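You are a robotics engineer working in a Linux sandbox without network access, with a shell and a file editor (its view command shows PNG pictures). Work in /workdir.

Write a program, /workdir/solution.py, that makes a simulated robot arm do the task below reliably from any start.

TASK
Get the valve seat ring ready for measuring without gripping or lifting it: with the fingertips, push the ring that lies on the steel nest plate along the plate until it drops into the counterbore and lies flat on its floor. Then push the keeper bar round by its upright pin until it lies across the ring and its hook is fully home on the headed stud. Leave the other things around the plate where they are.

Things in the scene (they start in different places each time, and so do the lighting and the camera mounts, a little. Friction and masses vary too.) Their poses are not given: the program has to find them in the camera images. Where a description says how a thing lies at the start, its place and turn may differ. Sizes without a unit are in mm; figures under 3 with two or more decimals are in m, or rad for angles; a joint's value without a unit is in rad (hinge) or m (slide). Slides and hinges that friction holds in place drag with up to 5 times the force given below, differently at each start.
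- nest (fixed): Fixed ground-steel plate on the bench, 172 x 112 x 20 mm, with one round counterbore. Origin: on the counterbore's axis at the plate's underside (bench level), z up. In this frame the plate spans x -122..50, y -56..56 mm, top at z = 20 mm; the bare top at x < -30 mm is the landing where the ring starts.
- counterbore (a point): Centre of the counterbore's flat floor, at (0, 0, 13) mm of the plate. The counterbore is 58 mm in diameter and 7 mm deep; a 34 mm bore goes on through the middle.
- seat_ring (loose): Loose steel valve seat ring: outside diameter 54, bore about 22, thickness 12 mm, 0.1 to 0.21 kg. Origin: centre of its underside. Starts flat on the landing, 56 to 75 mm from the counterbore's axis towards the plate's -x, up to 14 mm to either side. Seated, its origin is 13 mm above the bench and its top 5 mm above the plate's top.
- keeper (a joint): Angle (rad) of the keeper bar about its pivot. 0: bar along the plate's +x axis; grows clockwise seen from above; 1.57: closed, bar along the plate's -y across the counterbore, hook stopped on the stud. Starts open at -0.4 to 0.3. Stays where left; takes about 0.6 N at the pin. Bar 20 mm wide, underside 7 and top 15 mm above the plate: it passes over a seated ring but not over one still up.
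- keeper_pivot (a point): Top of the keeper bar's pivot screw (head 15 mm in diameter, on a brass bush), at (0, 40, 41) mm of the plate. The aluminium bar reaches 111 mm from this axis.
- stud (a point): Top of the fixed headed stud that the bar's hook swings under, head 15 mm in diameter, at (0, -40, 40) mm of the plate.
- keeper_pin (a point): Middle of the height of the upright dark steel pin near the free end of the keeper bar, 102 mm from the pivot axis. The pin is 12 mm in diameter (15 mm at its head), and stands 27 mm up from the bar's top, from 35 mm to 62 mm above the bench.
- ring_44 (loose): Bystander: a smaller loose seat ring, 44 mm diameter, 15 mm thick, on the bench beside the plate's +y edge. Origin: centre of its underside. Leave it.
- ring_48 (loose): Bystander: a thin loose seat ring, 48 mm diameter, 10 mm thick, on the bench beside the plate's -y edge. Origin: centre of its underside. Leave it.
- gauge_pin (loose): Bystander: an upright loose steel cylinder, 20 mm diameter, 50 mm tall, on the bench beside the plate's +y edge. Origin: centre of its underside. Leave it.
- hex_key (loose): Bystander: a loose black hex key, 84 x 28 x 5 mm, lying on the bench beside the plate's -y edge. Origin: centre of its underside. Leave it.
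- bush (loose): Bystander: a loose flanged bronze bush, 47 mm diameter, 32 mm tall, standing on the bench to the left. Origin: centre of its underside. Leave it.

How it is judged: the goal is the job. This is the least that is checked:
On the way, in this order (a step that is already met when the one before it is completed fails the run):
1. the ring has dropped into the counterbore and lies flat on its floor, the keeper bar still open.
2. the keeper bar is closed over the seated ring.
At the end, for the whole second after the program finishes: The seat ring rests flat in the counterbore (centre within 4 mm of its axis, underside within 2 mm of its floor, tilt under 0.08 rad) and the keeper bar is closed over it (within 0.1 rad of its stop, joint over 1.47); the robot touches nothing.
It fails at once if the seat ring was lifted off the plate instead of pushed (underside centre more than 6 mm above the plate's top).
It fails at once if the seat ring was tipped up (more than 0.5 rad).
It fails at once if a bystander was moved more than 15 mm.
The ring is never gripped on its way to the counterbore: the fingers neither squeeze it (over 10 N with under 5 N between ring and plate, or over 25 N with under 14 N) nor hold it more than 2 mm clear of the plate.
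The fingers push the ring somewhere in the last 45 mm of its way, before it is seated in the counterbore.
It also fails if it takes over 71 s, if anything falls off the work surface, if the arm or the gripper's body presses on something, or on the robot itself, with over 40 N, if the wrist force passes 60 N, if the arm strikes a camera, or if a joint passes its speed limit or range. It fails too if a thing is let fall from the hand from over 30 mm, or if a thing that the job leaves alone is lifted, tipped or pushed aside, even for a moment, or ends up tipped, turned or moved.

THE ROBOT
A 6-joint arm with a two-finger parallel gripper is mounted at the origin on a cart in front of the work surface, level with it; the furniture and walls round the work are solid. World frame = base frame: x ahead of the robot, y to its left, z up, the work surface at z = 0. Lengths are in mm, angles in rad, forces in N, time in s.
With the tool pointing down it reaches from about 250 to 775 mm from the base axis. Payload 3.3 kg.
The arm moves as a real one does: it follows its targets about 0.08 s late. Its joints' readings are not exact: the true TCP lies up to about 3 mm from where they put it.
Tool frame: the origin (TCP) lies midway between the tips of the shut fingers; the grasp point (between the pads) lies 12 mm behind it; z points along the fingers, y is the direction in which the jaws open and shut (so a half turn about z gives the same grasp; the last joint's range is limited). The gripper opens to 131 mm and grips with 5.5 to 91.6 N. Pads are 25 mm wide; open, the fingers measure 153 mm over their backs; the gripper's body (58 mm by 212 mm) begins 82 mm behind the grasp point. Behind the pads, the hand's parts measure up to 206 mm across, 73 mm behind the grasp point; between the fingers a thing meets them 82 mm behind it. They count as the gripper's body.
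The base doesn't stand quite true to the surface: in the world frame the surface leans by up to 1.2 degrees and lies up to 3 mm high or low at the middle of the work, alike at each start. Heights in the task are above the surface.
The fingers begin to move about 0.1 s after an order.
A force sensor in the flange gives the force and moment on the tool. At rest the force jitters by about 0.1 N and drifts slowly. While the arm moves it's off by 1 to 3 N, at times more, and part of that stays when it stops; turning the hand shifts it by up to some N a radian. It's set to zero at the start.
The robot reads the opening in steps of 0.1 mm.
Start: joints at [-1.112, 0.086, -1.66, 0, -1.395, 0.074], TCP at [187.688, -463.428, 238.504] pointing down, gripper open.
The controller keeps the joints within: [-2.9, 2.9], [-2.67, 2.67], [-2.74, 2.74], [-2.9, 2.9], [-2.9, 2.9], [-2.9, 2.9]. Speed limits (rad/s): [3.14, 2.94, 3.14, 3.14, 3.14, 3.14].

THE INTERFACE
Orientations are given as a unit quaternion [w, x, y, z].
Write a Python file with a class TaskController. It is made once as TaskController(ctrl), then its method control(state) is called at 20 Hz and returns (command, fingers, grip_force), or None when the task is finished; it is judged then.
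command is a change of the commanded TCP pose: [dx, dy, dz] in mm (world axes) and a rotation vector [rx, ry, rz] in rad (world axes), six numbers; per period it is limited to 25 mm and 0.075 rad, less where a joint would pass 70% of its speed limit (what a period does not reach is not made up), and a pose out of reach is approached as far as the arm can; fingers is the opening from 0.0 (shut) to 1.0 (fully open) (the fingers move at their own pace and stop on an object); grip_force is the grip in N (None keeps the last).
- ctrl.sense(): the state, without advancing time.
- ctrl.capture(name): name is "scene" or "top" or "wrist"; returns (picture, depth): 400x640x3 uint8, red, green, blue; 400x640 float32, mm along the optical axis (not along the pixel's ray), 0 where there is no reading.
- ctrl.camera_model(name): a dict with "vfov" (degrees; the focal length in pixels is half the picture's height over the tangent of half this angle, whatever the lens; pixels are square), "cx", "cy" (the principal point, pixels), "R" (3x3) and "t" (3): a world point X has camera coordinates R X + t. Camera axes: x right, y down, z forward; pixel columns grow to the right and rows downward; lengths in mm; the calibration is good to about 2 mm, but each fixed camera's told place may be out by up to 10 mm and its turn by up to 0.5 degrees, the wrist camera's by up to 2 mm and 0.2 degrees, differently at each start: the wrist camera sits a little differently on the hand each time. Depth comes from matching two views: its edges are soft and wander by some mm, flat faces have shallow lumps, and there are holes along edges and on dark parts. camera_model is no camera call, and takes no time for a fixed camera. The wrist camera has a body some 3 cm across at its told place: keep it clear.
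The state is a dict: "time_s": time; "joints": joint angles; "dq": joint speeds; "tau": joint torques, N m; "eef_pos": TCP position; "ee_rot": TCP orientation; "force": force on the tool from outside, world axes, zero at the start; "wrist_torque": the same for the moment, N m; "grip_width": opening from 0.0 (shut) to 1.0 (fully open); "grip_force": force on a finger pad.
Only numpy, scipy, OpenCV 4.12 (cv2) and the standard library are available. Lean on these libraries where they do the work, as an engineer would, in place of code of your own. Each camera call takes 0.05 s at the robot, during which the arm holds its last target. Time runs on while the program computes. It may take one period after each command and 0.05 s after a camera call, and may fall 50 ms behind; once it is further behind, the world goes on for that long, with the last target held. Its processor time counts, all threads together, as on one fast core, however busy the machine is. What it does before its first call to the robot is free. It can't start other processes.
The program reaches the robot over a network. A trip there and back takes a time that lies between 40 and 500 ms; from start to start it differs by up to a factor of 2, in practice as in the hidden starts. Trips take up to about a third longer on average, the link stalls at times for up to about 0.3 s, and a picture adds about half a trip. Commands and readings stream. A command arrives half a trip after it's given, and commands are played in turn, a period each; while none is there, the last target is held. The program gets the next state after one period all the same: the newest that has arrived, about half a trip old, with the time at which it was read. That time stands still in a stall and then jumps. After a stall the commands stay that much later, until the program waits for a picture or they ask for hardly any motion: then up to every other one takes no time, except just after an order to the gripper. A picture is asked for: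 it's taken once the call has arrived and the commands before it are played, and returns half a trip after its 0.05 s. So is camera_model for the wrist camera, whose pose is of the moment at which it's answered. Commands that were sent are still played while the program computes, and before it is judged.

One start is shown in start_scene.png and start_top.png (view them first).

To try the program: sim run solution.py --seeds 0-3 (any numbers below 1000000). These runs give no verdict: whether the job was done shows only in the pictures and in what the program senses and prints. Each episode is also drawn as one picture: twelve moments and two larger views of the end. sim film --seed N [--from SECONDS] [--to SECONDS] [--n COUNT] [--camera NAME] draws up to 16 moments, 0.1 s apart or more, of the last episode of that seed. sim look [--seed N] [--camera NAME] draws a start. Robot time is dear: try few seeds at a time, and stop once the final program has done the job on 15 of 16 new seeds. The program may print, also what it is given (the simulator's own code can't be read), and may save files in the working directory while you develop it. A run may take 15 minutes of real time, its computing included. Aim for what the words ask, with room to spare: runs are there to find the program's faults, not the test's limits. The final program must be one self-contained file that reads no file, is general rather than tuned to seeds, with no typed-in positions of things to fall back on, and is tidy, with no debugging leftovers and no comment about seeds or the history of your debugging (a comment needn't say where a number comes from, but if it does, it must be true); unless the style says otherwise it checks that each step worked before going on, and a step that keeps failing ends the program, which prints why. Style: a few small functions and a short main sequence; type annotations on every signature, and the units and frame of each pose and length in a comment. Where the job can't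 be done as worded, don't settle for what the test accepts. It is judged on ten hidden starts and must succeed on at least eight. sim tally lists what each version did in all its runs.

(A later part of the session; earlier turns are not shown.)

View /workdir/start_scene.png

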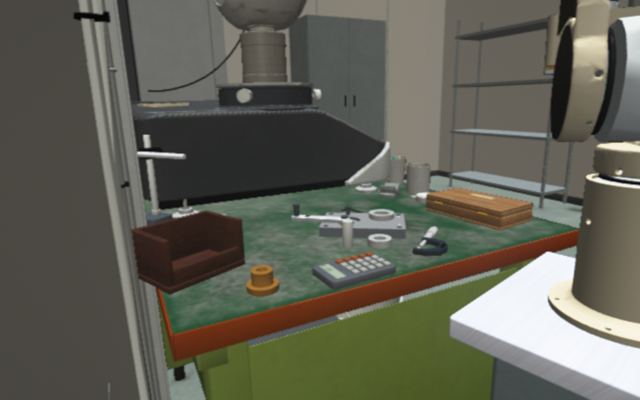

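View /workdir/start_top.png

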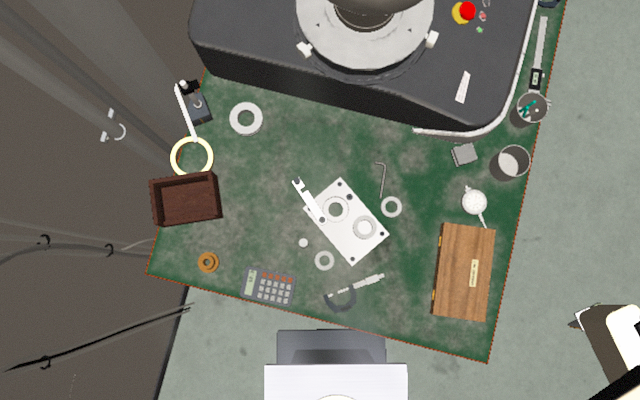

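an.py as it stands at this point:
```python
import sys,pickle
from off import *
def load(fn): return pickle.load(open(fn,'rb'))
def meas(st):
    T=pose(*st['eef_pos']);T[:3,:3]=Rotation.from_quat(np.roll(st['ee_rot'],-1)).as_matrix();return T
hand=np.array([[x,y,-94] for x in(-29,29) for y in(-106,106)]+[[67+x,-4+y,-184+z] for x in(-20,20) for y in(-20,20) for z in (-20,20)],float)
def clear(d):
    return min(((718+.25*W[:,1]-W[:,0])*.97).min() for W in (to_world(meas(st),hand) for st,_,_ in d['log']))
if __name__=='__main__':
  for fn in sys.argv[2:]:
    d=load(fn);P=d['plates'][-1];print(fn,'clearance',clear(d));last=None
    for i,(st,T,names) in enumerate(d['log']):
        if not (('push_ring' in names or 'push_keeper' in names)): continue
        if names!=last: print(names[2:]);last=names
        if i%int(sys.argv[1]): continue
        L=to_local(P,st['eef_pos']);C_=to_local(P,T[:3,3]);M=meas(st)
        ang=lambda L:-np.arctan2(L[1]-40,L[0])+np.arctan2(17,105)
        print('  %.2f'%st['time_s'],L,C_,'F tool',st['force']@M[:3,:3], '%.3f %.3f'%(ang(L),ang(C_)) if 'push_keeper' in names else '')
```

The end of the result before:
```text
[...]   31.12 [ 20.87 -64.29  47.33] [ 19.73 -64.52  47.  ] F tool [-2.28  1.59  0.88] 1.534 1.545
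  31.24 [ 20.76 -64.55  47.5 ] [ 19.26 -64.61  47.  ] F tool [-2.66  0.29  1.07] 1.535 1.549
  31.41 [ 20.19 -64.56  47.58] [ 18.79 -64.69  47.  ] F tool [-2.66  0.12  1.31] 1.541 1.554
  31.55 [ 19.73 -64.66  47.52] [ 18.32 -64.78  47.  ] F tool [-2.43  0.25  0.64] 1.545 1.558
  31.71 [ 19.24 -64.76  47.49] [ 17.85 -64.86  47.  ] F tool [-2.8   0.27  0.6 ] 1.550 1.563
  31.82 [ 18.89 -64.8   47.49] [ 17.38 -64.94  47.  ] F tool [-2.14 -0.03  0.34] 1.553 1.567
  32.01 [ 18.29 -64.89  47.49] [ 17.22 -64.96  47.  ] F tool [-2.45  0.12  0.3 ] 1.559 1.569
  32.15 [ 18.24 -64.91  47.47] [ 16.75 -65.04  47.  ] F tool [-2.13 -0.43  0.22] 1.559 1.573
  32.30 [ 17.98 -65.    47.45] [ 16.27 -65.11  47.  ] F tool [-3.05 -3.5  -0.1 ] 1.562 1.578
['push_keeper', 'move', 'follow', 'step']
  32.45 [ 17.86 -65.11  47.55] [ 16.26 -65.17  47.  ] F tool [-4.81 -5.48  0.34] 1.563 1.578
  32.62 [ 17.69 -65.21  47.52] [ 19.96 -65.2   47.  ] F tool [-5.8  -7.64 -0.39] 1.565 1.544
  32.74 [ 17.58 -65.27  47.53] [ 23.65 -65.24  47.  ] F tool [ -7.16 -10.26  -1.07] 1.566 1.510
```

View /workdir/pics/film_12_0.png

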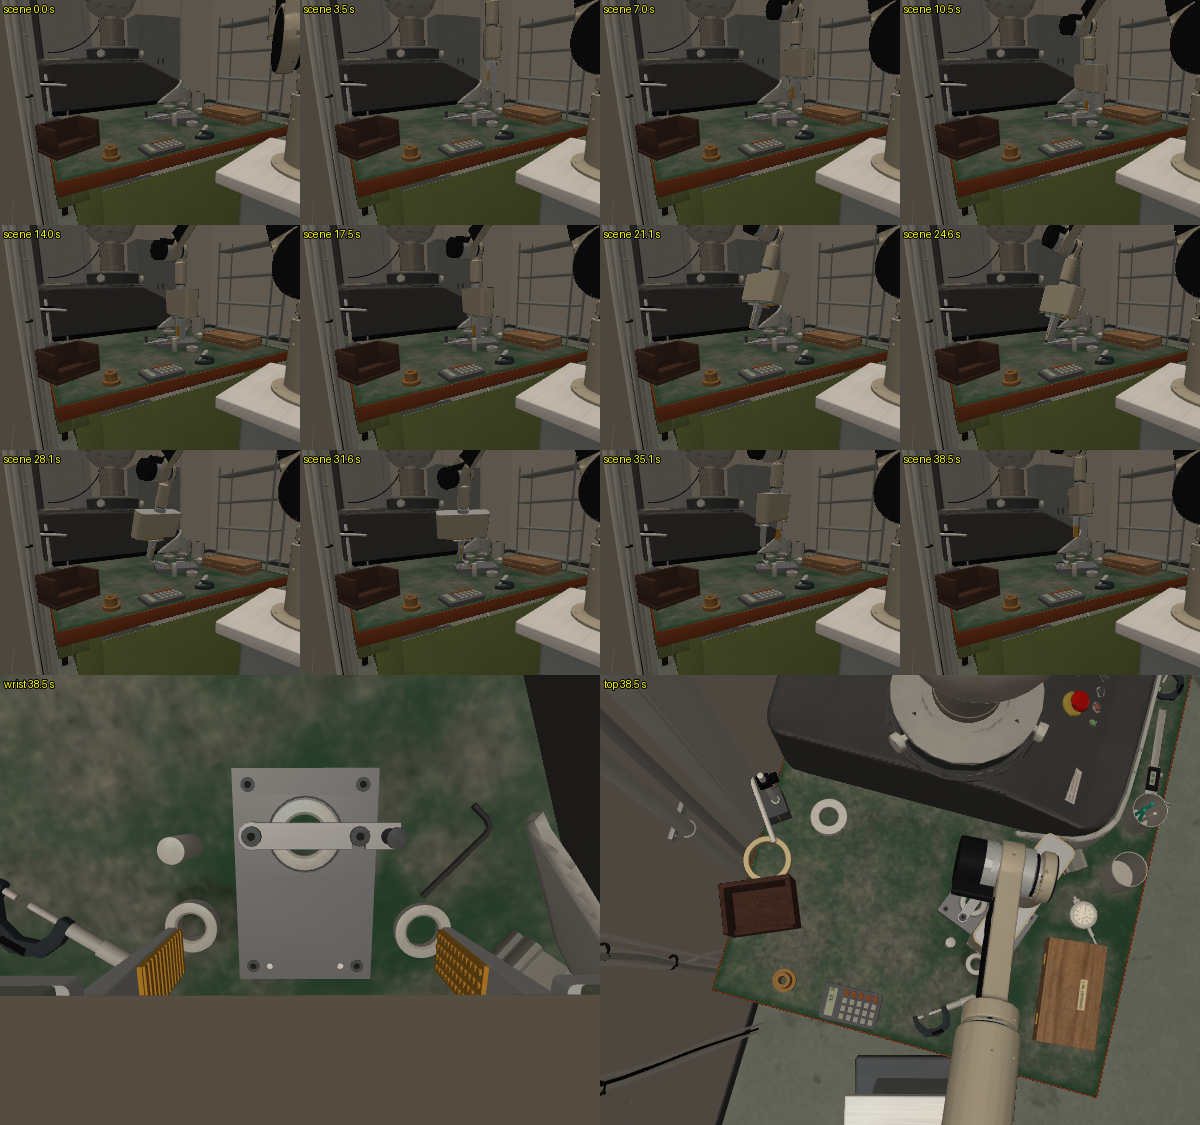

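```bash
cd /workdir; cat > an2.py <<'E'
from an import *
for fn in sys.argv[1:]:
    d=load(fn);P=d['plates'][-1];print(fn)
    cl=[((718+.25*W[:,1]-W[:,0])*.97).min() for W in (to_world(meas(st),hand) for st,_,_ in d['log'])];i=np.argmin(cl);print('clear',cl[i],d['log'][i][2],d['log'][i][0]['time_s'])
    for i,(st,T,names) in enumerate(d['log']):
        if names[2:4]==['push_keeper','follow'] and i%4==0:
            M=meas(st);L=to_local(P,M[:3,3]);a=-np.arctan2(L[1]-40,L[0])+np.arctan2(17,105)
            print('%.2f %.3f r %.1f z %.1f'%(st['time_s'],a,np.hypot(L[0],L[1]-40),L[2]),st['joints'],st['dq'],st['force'],st['tau'])
    v=View(C(d['views'][2]),'');M=meas(d['views'][2][2]);L=to_local(M,v.points)
    print('ring in tool',to_local(M,(d['plates'][1]@measure_ring(v,d['plates'][1]))[:3,3]))
    for z in range(-4,-60,-5):
        k=(abs(L[:,2]-z)<2)&(abs(abs(L[:,1])-20)<3)&(abs(L[:,0])<16); print(z,k.sum() and np.percentile(L[k,0],[10,50,90]))
    cv2.imwrite('m_%s.png'%fn[-7:-4],cv2.resize(d['views'][2][0][0][80:300,200:440,::-1],None,fx=4,fy=4,interpolation=cv2.INTER_CUBIC))
    v=View(C(d['views'][-1]),'');W=v.points;k=(W[:,2]>60)&(W[:,2]<250)&(W[:,0]>620);print('machine',k.sum() and np.percentile(W[k,0]-718-.25*W[k,1],[1,10,50,90]))
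E
python3 an2.py log_216929953.pkl log_216928732.pkl; python3 -c "
import cv2,numpy as np
cv2.imwrite('a.png',np.hstack([cv2.imread('m_953.png'),cv2.imread('m_732.png')]))"
```

View /workdir/a.png

```text
log_216929953.pkl
clear 48.9274538748235 ['main', 'close_keeper', 'survey', 'move', 'follow', 'step'] 33.6583
23.46 -0.444 r 106.5 z 47.3 [-0.11  0.28 -1.88  0.42 -1.   -1.71] [ 0. -0. -0. -0.  0.  0.] [-4.37 -7.38 -0.97] [ -0.02 -16.5   10.16   1.6    1.76  -0.35]
23.65 -0.444 r 106.5 z 47.3 [-0.11  0.28 -1.88  0.42 -1.   -1.71] [-0.  0. -0. -0. -0.  0.] [-4.47 -7.62 -1.14] [ -1.34 -17.31  10.22   1.6    1.77  -0.32]
23.82 -0.441 r 106.4 z 47.3 [-0.11  0.28 -1.88  0.42 -1.   -1.71] [ 0.   -0.    0.    0.    0.02  0.04] [-3.84 -7.3  -0.98] [ -2.01 -18.73   9.9    1.75   1.77   0.36]
24.05 -0.426 r 106.2 z 47.1 [-0.11  0.28 -1.88  0.42 -0.99 -1.69] [-0.    0.   -0.    0.    0.03  0.09] [-4.37 -7.1  -1.75] [ -1.3  -22.86   9.62   1.62   1.83   0.37]
24.06 -0.426 r 106.2 z 47.1 [-0.11  0.28 -1.88  0.42 -0.99 -1.69] [-0.    0.   -0.01  0.    0.03  0.09] [-4.45 -7.4  -1.96] [ -1.22 -23.08   9.68   1.62   1.83   0.36]
24.46 -0.400 r 105.7 z 46.6 [-0.11  0.28 -1.88  0.42 -0.98 -1.67] [ 0.   -0.    0.   -0.    0.03  0.09] [-5.17 -7.71 -1.33] [  3.52 -35.21   9.44   1.7    2.19   0.37]
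24.66 -0.375 r 105.2 z 46.4 [-0.11  0.28 -1.88  0.42 -0.98 -1.64] [ 0.   -0.01 -0.    0.    0.04  0.13] [-5.08 -6.75 -1.09] [  8.26 -40.19   9.95   1.63   2.11   0.38]
24.86 -0.338 r 105.5 z 46.8 [-0.11  0.28 -1.89  0.42 -0.96 -1.6 ] [ 0.01 -0.01 -0.01  0.01  0.09  0.22] [-5.83 -7.54 -2.13] [  7.52 -39.48  11.2    2.04   2.44   0.38]
25.05 -0.287 r 106.0 z 47.2 [-0.1   0.27 -1.89  0.42 -0.94 -1.56] [ 0.01 -0.01 -0.01  0.    0.1   0.26] [-6.3  -7.4  -2.28] [  7.44 -39.6   10.95   1.79   2.51   0.39]
25.24 -0.230 r 106.4 z 47.4 [-0.1   0.27 -1.89  0.42 -0.92 -1.5 ] [ 0.01 -0.01 -0.01  0.    0.11  0.31] [-6.16 -8.56 -1.28] [  7.57 -39.55  10.99   1.08   2.6    0.37]
25.46 -0.159 r 107.2 z 47.6 [-0.1   0.27 -1.89  0.42 -0.9  -1.43] [ 0.02 -0.01 -0.01  0.    0.13  0.35] [-7.42 -6.57 -1.89] [  7.58 -39.46  11.03  -0.93   2.72   0.37]
25.62 -0.100 r 107.4 z 47.7 [-0.1   0.27 -1.89  0.42 -0.88 -1.37] [ 0.02 -0.01 -0.01 -0.03  0.14  0.39] [-7.34 -6.89 -1.22] [  7.46 -39.4   11.04  -1.07   2.8    0.39]
25.86 -0.009 r 107.4 z 47.7 [-0.09  0.27 -1.9   0.41 -0.84 -1.27] [ 0.02 -0.   -0.01 -0.06  0.15  0.44] [-7.06 -5.73 -1.14] [  7.45 -39.34  11.13  -1.19   2.96   0.39]
26.05 0.072 r 107.4 z 47.7 [-0.09  0.27 -1.9   0.39 -0.81 -1.18] [ 0.02 -0.   -0.01 -0.08  0.15  0.48] [-7.87 -6.16 -0.96] [  7.44 -39.28  11.18  -1.29   3.08   0.4 ]
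26.24 0.156 r 107.4 z 47.6 [-0.08  0.27 -1.9   0.38 -0.78 -1.09] [ 0.03 -0.   -0.01 -0.1   0.16  0.53] [-8.15 -5.13 -0.34] [  7.37 -39.21  11.2   -1.43   3.2    0.4 ]
26.46 0.256 r 107.3 z 47.7 [-0.08  0.27 -1.9   0.35 -0.75 -0.97] [ 0.03 -0.   -0.01 -0.14  0.15  0.57] [-7.34 -4.42 -0.98] [  7.27 -38.55  11.28  -1.59   3.34   0.4 ]
26.63 0.339 r 107.3 z 47.8 [-0.07  0.27 -1.9   0.32 -0.72 -0.87] [ 0.03  0.   -0.01 -0.16  0.15  0.6 ] [-7.61 -2.77 -1.71] [  7.15 -36.24  11.67  -1.75   3.47   0.42]
26.86 0.450 r 107.4 z 48.4 [-0.07  0.27 -1.91  0.28 -0.69 -0.73] [ 0.03  0.   -0.01 -0.2   0.13  0.64] [-7.93 -2.53 -2.38] [  6.82 -31.03  11.63  -2.03   3.49   0.42]
26.92 0.479 r 107.5 z 48.7 [-0.06  0.27 -1.91  0.27 -0.68 -0.69] [ 0.03  0.   -0.01 -0.21  0.13  0.65] [-6.53 -1.96 -2.82] [  6.78 -29.27  11.61  -2.06   3.49   0.42]
27.26 0.628 r 107.8 z 50.2 [-0.06  0.27 -1.91  0.2  -0.65 -0.49] [ 0.    0.   -0.   -0.04  0.02  0.24] [-5.44 -1.51 -2.87] [  6.8  -16.5   11.51  -2.17   3.56   0.53]
27.46 0.701 r 107.8 z 50.7 [-0.05  0.27 -1.91  0.16 -0.63 -0.39] [ 0.01  0.   -0.   -0.12  0.04  0.35] [-6.   -1.67 -1.77] [  6.62 -14.97  11.66  -1.25   3.37   0.51]
27.66 0.781 r 107.8 z 50.7 [-0.05  0.27 -1.92  0.12 -0.62 -0.27] [ 0.02  0.01 -0.01 -0.28  0.08  0.7 ] [-5.87 -0.58 -1.66] [  6.64 -14.21  11.52  -2.34   3.58   0.42]
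27.86 0.874 r 107.7 z 50.6 [-0.05  0.27 -1.92  0.06 -0.61 -0.13] [ 0.02  0.02 -0.01 -0.28  0.05  0.69] [-6.22 -0.9  -1.25] [  6.58 -14.14  11.44  -2.52   3.66   0.41]
28.06 0.965 r 107.7 z 50.7 [-0.04  0.28 -1.92  0.   -0.6   0.  ] [ 0.01  0.02 -0.01 -0.28  0.02  0.67] [-5.12 -0.61 -0.67] [  6.5  -14.17  11.33  -2.61   3.57   0.41]
28.24 1.044 r 107.7 z 50.7 [-0.04  0.28 -1.92 -0.05 -0.6   0.12] [ 0.01  0.02 -0.01 -0.26  0.01  0.63] [-5.86  0.01 -2.06] [  6.43 -14.19  11.23  -2.68   3.5    0.4 ]
28.42 1.115 r 107.9 z 50.7 [-0.04  0.28 -1.92 -0.09 -0.6   0.23] [ 0.01  0.02 -0.01 -0.25  0.    0.59] [-6.09  0.3  -0.69] [  6.38 -14.37  11.25  -2.74   2.94   0.39]
28.42 1.115 r 107.9 z 50.7 [-0.04  0.28 -1.92 -0.09 -0.6   0.23] [ 0.01  0.02 -0.01 -0.25  0.    0.59] [-6.09  0.3  -0.69] [  6.38 -14.37  11.25  -2.74   2.94   0.39]
28.87 1.230 r 108.7 z 50.1 [-0.04  0.29 -1.93 -0.16 -0.6   0.4 ] [-0.    0.02 -0.   -0.16 -0.04  0.39] [-3.14  0.76 -0.3 ] [  6.69 -12.49  10.59  -3.73  -1.33   0.44]
29.03 1.276 r 108.3 z 49.4 [-0.04  0.29 -1.93 -0.19 -0.6   0.45] [ 0.    0.01  0.   -0.02 -0.01  0.07] [-2.47  0.31 -0.15] [  7.05 -14.58  10.2   -1.68  -1.29   0.32]
29.24 1.323 r 107.7 z 48.7 [-0.04  0.29 -1.93 -0.22 -0.61  0.52] [ 0.    0.02  0.   -0.16 -0.04  0.41] [-2.48 -0.18 -0.47] [  6.41 -13.85  10.11  -2.48  -1.36   0.39]
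29.46 1.382 r 107.5 z 48.5 [-0.04  0.3  -1.93 -0.25 -0.62  0.61] [ 0.    0.01 -0.   -0.13 -0.04  0.35] [-2.22  0.98 -0.16] [  6.48 -13.73  10.87  -2.54  -1.5    0.38]
29.65 1.428 r 107.2 z 48.2 [-0.04  0.3  -1.93 -0.27 -0.63  0.67] [ 0.    0.01 -0.   -0.11 -0.05  0.29] [-1.19  0.78 -1.28] [  6.22 -13.26  11.96  -2.6   -1.67   0.38]
29.85 1.472 r 106.3 z 47.4 [-0.04  0.3  -1.93 -0.29 -0.63  0.72] [-0.    0.01 -0.   -0.08 -0.04  0.22] [-0.89  1.15 -0.81] [  5.49 -14.1   14.09  -2.54  -1.61   0.37]
30.05 1.503 r 105.8 z 46.8 [-0.04  0.3  -1.93 -0.3  -0.64  0.75] [-0.    0.   -0.   -0.05 -0.03  0.16] [-0.8   0.57 -0.56] [  4.52 -14.11  16.95  -2.53  -1.64   0.37]
30.85 1.533 r 106.1 z 47.1 [-0.04  0.31 -1.92 -0.31 -0.65  0.79] [ 0.  0.  0.  0.  0. -0.] [-2.02  0.18 -1.33] [  0.03 -15.92  22.96  -2.67  -0.9    0.31]
31.06 1.533 r 106.3 z 47.3 [-0.04  0.31 -1.92 -0.31 -0.65  0.79] [ 0.   -0.   -0.   -0.01 -0.    0.03] [-2.49 -0.22 -1.21] [ -1.14 -16.13  23.07  -2.73  -0.79   0.34]
31.24 1.535 r 106.6 z 47.5 [-0.04  0.31 -1.92 -0.32 -0.65  0.8 ] [ 0.    0.    0.   -0.01 -0.01  0.04] [-1.93  0.98 -1.91] [ -2.3  -15.18  23.15  -2.83  -1.35   0.35]
31.44 1.542 r 106.5 z 47.6 [-0.04  0.31 -1.92 -0.32 -0.65  0.81] [-0.   -0.    0.   -0.01 -0.01  0.04] [-1.77  0.89 -2.18] [ -3.63 -13.38  23.19  -2.91  -1.33   0.35]
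31.66 1.548 r 106.5 z 47.5 [-0.04  0.31 -1.92 -0.32 -0.65  0.82] [ 0.   -0.   -0.   -0.02 -0.01  0.04] [-2.    1.25 -1.44] [ -5.17 -14.92  22.74  -2.86  -1.36   0.34]
31.82 1.553 r 106.5 z 47.5 [-0.04  0.31 -1.92 -0.32 -0.65  0.82] [-0.    0.    0.   -0.01 -0.01  0.04] [-1.53  1.13 -1.04] [ -6.34 -14.69  22.71  -2.84  -1.4    0.34]
32.07 1.559 r 106.5 z 47.5 [-0.04  0.31 -1.92 -0.33 -0.65  0.83] [ 0.    0.    0.   -0.    0.    0.01] [-1.33  1.55 -1.28] [ -8.26 -14.83  22.51  -2.8   -1.49   0.33]
32.24 1.561 r 106.5 z 47.5 [-0.04  0.31 -1.92 -0.33 -0.65  0.83] [-0.    0.    0.   -0.01 -0.01  0.03] [-0.91  3.93 -1.34] [ -8.96 -14.46  22.61  -3.22  -1.8    0.35]
ring in tool [30.72  0.59 -7.82]
-4 [ 8.64 10.13 14.44]
-9 [ 8.48 11.67 15.32]
-14 [7.99 8.6  8.94]
-19 [8.15 8.58 8.89]
-24 [8.25 8.81 9.37]
-29 [8.55 9.13 9.65]
-34 [8.22 9.16 9.71]
-39 [8.5  9.02 9.57]
-44 [8.32 9.11 9.54]
-49 [1.08 8.94 9.59]
-54 [1.47 9.06 9.79]
-59 [3.86 9.16 9.84]
machine [-13.61 -11.12   0.91   2.99]
log_216928732.pkl
clear 87.23030109558333 ['main', 'close_keeper', 'survey', 'move', 'follow', 'step'] 34.8833
23.78 -0.366 r 106.5 z 47.3 [ 0.02  0.2  -1.97  0.42 -1.01 -1.78] [-0.  0.  0.  0.  0.  0.] [-2.37  5.18  1.17] [ -1.97 -13.89   9.92   1.61   1.69  -0.35]
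23.97 -0.365 r 106.5 z 47.3 [ 0.02  0.2  -1.97  0.42 -1.01 -1.78] [-0.  0. -0.  0. -0.  0.] [-2.31  5.23  1.35] [ -3.37 -14.65   9.94   1.61   1.73  -0.3 ]
24.18 -0.359 r 106.4 z 47.3 [ 0.02  0.2  -1.97  0.42 -1.   -1.78] [-0.   -0.    0.    0.01  0.01  0.05] [-2.72  4.95  1.99] [ -4.08 -16.9    9.35   1.6    1.73   0.36]
24.38 -0.344 r 106.2 z 47.0 [ 0.02  0.2  -1.98  0.42 -1.   -1.76] [ 0.   -0.   -0.01  0.01  0.04  0.1 ] [-2.85  4.94  0.63] [ -3.09 -21.92   9.6    1.63   1.77   0.36]
24.58 -0.320 r 105.8 z 46.6 [ 0.02  0.2  -1.98  0.42 -0.99 -1.74] [ 0.   -0.   -0.    0.01  0.05  0.15] [-2.51  5.01  0.66] [  0.28 -30.36   9.49   1.62   1.81   0.37]
24.77 -0.287 r 105.2 z 46.2 [ 0.02  0.2  -1.98  0.42 -0.98 -1.7 ] [ 0.   -0.01 -0.01  0.01  0.07  0.19] [-1.86  5.01  0.33] [  6.45 -37.77   9.65   1.6    1.86   0.38]
24.98 -0.238 r 105.2 z 46.9 [ 0.02  0.2  -1.98  0.42 -0.96 -1.66] [ 0.02 -0.02 -0.01  0.01  0.09  0.24] [-3.01  4.13 -0.09] [  7.44 -36.07  10.35   1.75   2.14   0.38]
25.18 -0.183 r 105.8 z 47.3 [ 0.02  0.2  -1.98  0.42 -0.94 -1.61] [ 0.02 -0.01 -0.01  0.    0.11  0.28] [-2.54  4.64  1.1 ] [  7.34 -36.14  10.19   1.72   2.23   0.39]
25.38 -0.121 r 106.1 z 47.4 [ 0.03  0.2  -1.98  0.43 -0.92 -1.55] [ 0.02 -0.01 -0.01 -0.    0.12  0.33] [-3.64  4.9   0.37] [  7.43 -36.23  10.33   1.63   2.33   0.38]
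25.57 -0.051 r 106.5 z 47.5 [ 0.03  0.19 -1.98  0.43 -0.89 -1.48] [ 0.02 -0.01 -0.01 -0.    0.14  0.37] [-3.29  4.7   1.19] [  7.48 -36.22  10.37   0.43   2.42   0.4 ]
25.78 0.028 r 107.4 z 47.7 [ 0.03  0.19 -1.99  0.42 -0.86 -1.4 ] [ 0.02 -0.01 -0.01 -0.03  0.15  0.42] [-3.27  4.79  0.37] [  7.42 -36.19  10.47  -1.21   2.56   0.4 ]
25.98 0.110 r 107.4 z 47.6 [ 0.04  0.19 -1.99  0.42 -0.83 -1.31] [ 0.02 -0.01 -0.01 -0.05  0.16  0.46] [-2.9   5.33  0.81] [  7.2  -36.15  10.47  -1.32   2.65   0.4 ]
26.17 0.190 r 107.4 z 47.6 [ 0.04  0.19 -1.99  0.4  -0.81 -1.22] [ 0.02 -0.   -0.01 -0.07  0.16  0.5 ] [-1.9   5.85  0.53] [  7.06 -36.12  10.46  -1.46   2.75   0.41]
26.38 0.286 r 107.5 z 47.7 [ 0.05  0.19 -1.99  0.39 -0.77 -1.11] [ 0.03 -0.   -0.01 -0.1   0.16  0.54] [-2.1   5.8   0.02] [  6.92 -36.13  10.42  -1.65   2.83   0.42]
26.58 0.385 r 107.5 z 47.7 [ 0.06  0.19 -2.    0.36 -0.74 -0.99] [ 0.03  0.   -0.01 -0.14  0.16  0.59] [-1.33  6.4   0.09] [  6.81 -35.74  10.39  -1.81   2.88   0.43]
26.78 0.483 r 107.4 z 47.9 [ 0.06  0.19 -2.    0.33 -0.71 -0.87] [ 0.03 -0.   -0.01 -0.17  0.16  0.62] [-1.41  5.77  0.53] [  6.86 -33.25  10.65  -1.87   3.03   0.41]
26.98 0.578 r 107.3 z 48.3 [ 0.07  0.19 -2.    0.29 -0.68 -0.75] [ 0.03 -0.   -0.01 -0.2   0.14  0.63] [-1.69  5.74  0.79] [  6.77 -28.97  10.93  -1.8    3.12   0.34]
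27.18 0.636 r 107.3 z 48.7 [ 0.07  0.19 -2.    0.27 -0.66 -0.67] [ 0.03 -0.   -0.01 -0.22  0.13  0.61] [-1.16  5.84  0.21] [  7.3  -23.59  10.74  -2.5    3.39   0.44]
27.36 0.703 r 107.4 z 49.3 [ 0.07  0.19 -2.01  0.24 -0.64 -0.58] [ 0.02 -0.   -0.02 -0.21  0.11  0.62] [-1.7   5.19  0.05] [  7.28 -18.77  10.86  -2.96   3.59   0.44]
27.57 0.807 r 107.7 z 50.5 [ 0.08  0.19 -2.01  0.18 -0.62 -0.44] [ 0.03 -0.   -0.02 -0.26  0.1   0.7 ] [-1.01  5.12  0.39] [ 6.9  -9.62 11.01 -2.23  3.39  0.42]
27.77 0.901 r 107.8 z 50.8 [ 0.08  0.19 -2.01  0.13 -0.6  -0.31] [ 0.02  0.01 -0.01 -0.28  0.08  0.69] [-1.01  4.89  0.21] [  6.86 -11.2   10.93  -2.32   3.38   0.42]
27.98 0.996 r 107.8 z 50.8 [ 0.09  0.19 -2.01  0.07 -0.59 -0.16] [ 0.02  0.01 -0.01 -0.28  0.05  0.67] [-0.66  4.5   0.66] [  6.81 -11.18  10.87  -2.37   3.38   0.41]
28.18 1.081 r 107.7 z 50.8 [ 0.09  0.2  -2.02  0.02 -0.58 -0.03] [ 0.02  0.01 -0.01 -0.27  0.03  0.64] [-0.58  4.91  0.63] [  6.79 -11.25  10.82  -2.44   3.36   0.4 ]
28.35 1.152 r 107.7 z 50.8 [ 0.09  0.2  -2.02 -0.03 -0.58  0.07] [ 0.01  0.02 -0.01 -0.26  0.02  0.6 ] [0.47 4.19 0.65] [  6.76 -11.27  10.77  -2.47   3.33   0.41]
28.57 1.236 r 107.7 z 50.7 [ 0.1   0.2  -2.02 -0.09 -0.58  0.2 ] [ 0.01  0.01 -0.01 -0.23 -0.    0.53] [-0.21  3.9   1.38] [  6.75 -11.36  10.75  -2.51   3.16   0.39]
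28.78 1.305 r 108.3 z 50.9 [ 0.1   0.21 -2.02 -0.13 -0.58  0.31] [ 0.    0.01 -0.01 -0.2   0.    0.47] [0.68 4.47 1.57] [  6.74 -11.57  10.8   -2.55   1.72   0.39]
28.98 1.358 r 109.4 z 51.3 [ 0.1   0.21 -2.02 -0.16 -0.58  0.39] [ 0.    0.01 -0.   -0.16 -0.    0.4 ] [-0.    4.47  1.15] [  6.74 -11.66  10.74  -2.57  -0.52   0.37]
29.17 1.405 r 109.7 z 51.4 [ 0.1   0.21 -2.02 -0.19 -0.58  0.46] [ 0.    0.01 -0.   -0.14 -0.03  0.34] [-0.04  4.45  0.93] [  6.74 -11.66  10.54  -2.58  -0.84   0.37]
29.36 1.447 r 109.4 z 51.1 [ 0.1   0.21 -2.02 -0.22 -0.58  0.52] [-0.    0.02 -0.   -0.13 -0.04  0.27] [1.52 3.79 1.73] [ 6.71 -9.   10.27 -2.48 -1.31  0.37]
29.57 1.492 r 107.5 z 48.7 [ 0.1   0.22 -2.02 -0.24 -0.59  0.57] [ 0.    0.02 -0.   -0.08 -0.03  0.19] [1.66 3.72 1.42] [  6.77 -12.21   9.84  -2.47  -1.22   0.37]
30.38 1.534 r 106.6 z 47.5 [ 0.1   0.22 -2.02 -0.26 -0.6   0.62] [ 0.  0.  0. -0. -0. -0.] [1.26 3.63 1.73] [  6.71 -11.3    9.27  -2.48  -1.32   0.34]
30.57 1.534 r 106.5 z 47.5 [ 0.1   0.22 -2.02 -0.26 -0.6   0.62] [ 0. -0. -0. -0.  0. -0.] [1.35 3.55 1.41] [  6.69 -11.1    9.13  -2.58  -1.33   0.38]
30.78 1.540 r 106.5 z 47.6 [ 0.1   0.22 -2.02 -0.26 -0.6   0.63] [-0.    0.   -0.   -0.02 -0.01  0.04] [0.91 3.8  1.33] [  6.66 -10.68   9.1   -2.53  -1.27   0.36]
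30.98 1.546 r 106.4 z 47.4 [ 0.1   0.22 -2.02 -0.27 -0.6   0.64] [ 0.   -0.    0.   -0.02 -0.01  0.04] [1.42 3.29 1.58] [  6.62 -11.49   9.1   -2.51  -1.28   0.37]
31.18 1.552 r 106.4 z 47.4 [ 0.1   0.22 -2.02 -0.27 -0.6   0.64] [ 0.   -0.    0.   -0.02 -0.    0.04] [1.17 3.78 1.37] [  6.55 -11.4    9.21  -2.54  -1.28   0.36]
31.38 1.558 r 106.4 z 47.4 [ 0.1   0.22 -2.02 -0.27 -0.6   0.65] [-0.    0.   -0.   -0.01 -0.    0.04] [1.08 3.1  1.53] [  6.47 -11.41   9.35  -2.53  -1.28   0.37]
31.57 1.563 r 106.4 z 47.4 [ 0.1   0.22 -2.02 -0.27 -0.61  0.66] [-0.    0.    0.   -0.02  0.    0.04] [1.17 3.79 1.56] [  6.35 -11.36   9.58  -2.54  -1.38   0.37]
31.77 1.566 r 106.5 z 47.4 [ 0.1   0.22 -2.02 -0.28 -0.61  0.67] [ 0.   -0.    0.   -0.01 -0.    0.04] [1.76 6.78 1.55] [  4.85 -10.99   9.89  -3.07  -1.91   0.37]
ring in tool [31.01 -1.22 -7.59]
-4 [ 9.45 10.59 14.46]
-9 [ 8.67  9.87 15.31]
-14 [1.83 9.24 9.57]
-19 [8.83 9.25 9.66]
-24 [8.91 9.42 9.98]
-29 [8.69 9.54 9.83]
-34 [8.86 9.51 9.83]
-39 [8.96 9.4  9.9 ]
-44 [ 8.87  9.47 10.03]
-49 [0.63 8.74 9.97]
-54 [ 3.16  9.76 10.27]
-59 [ 6.41  9.59 10.26]
machine [-3.39 -1.19  1.08  3.64]
```

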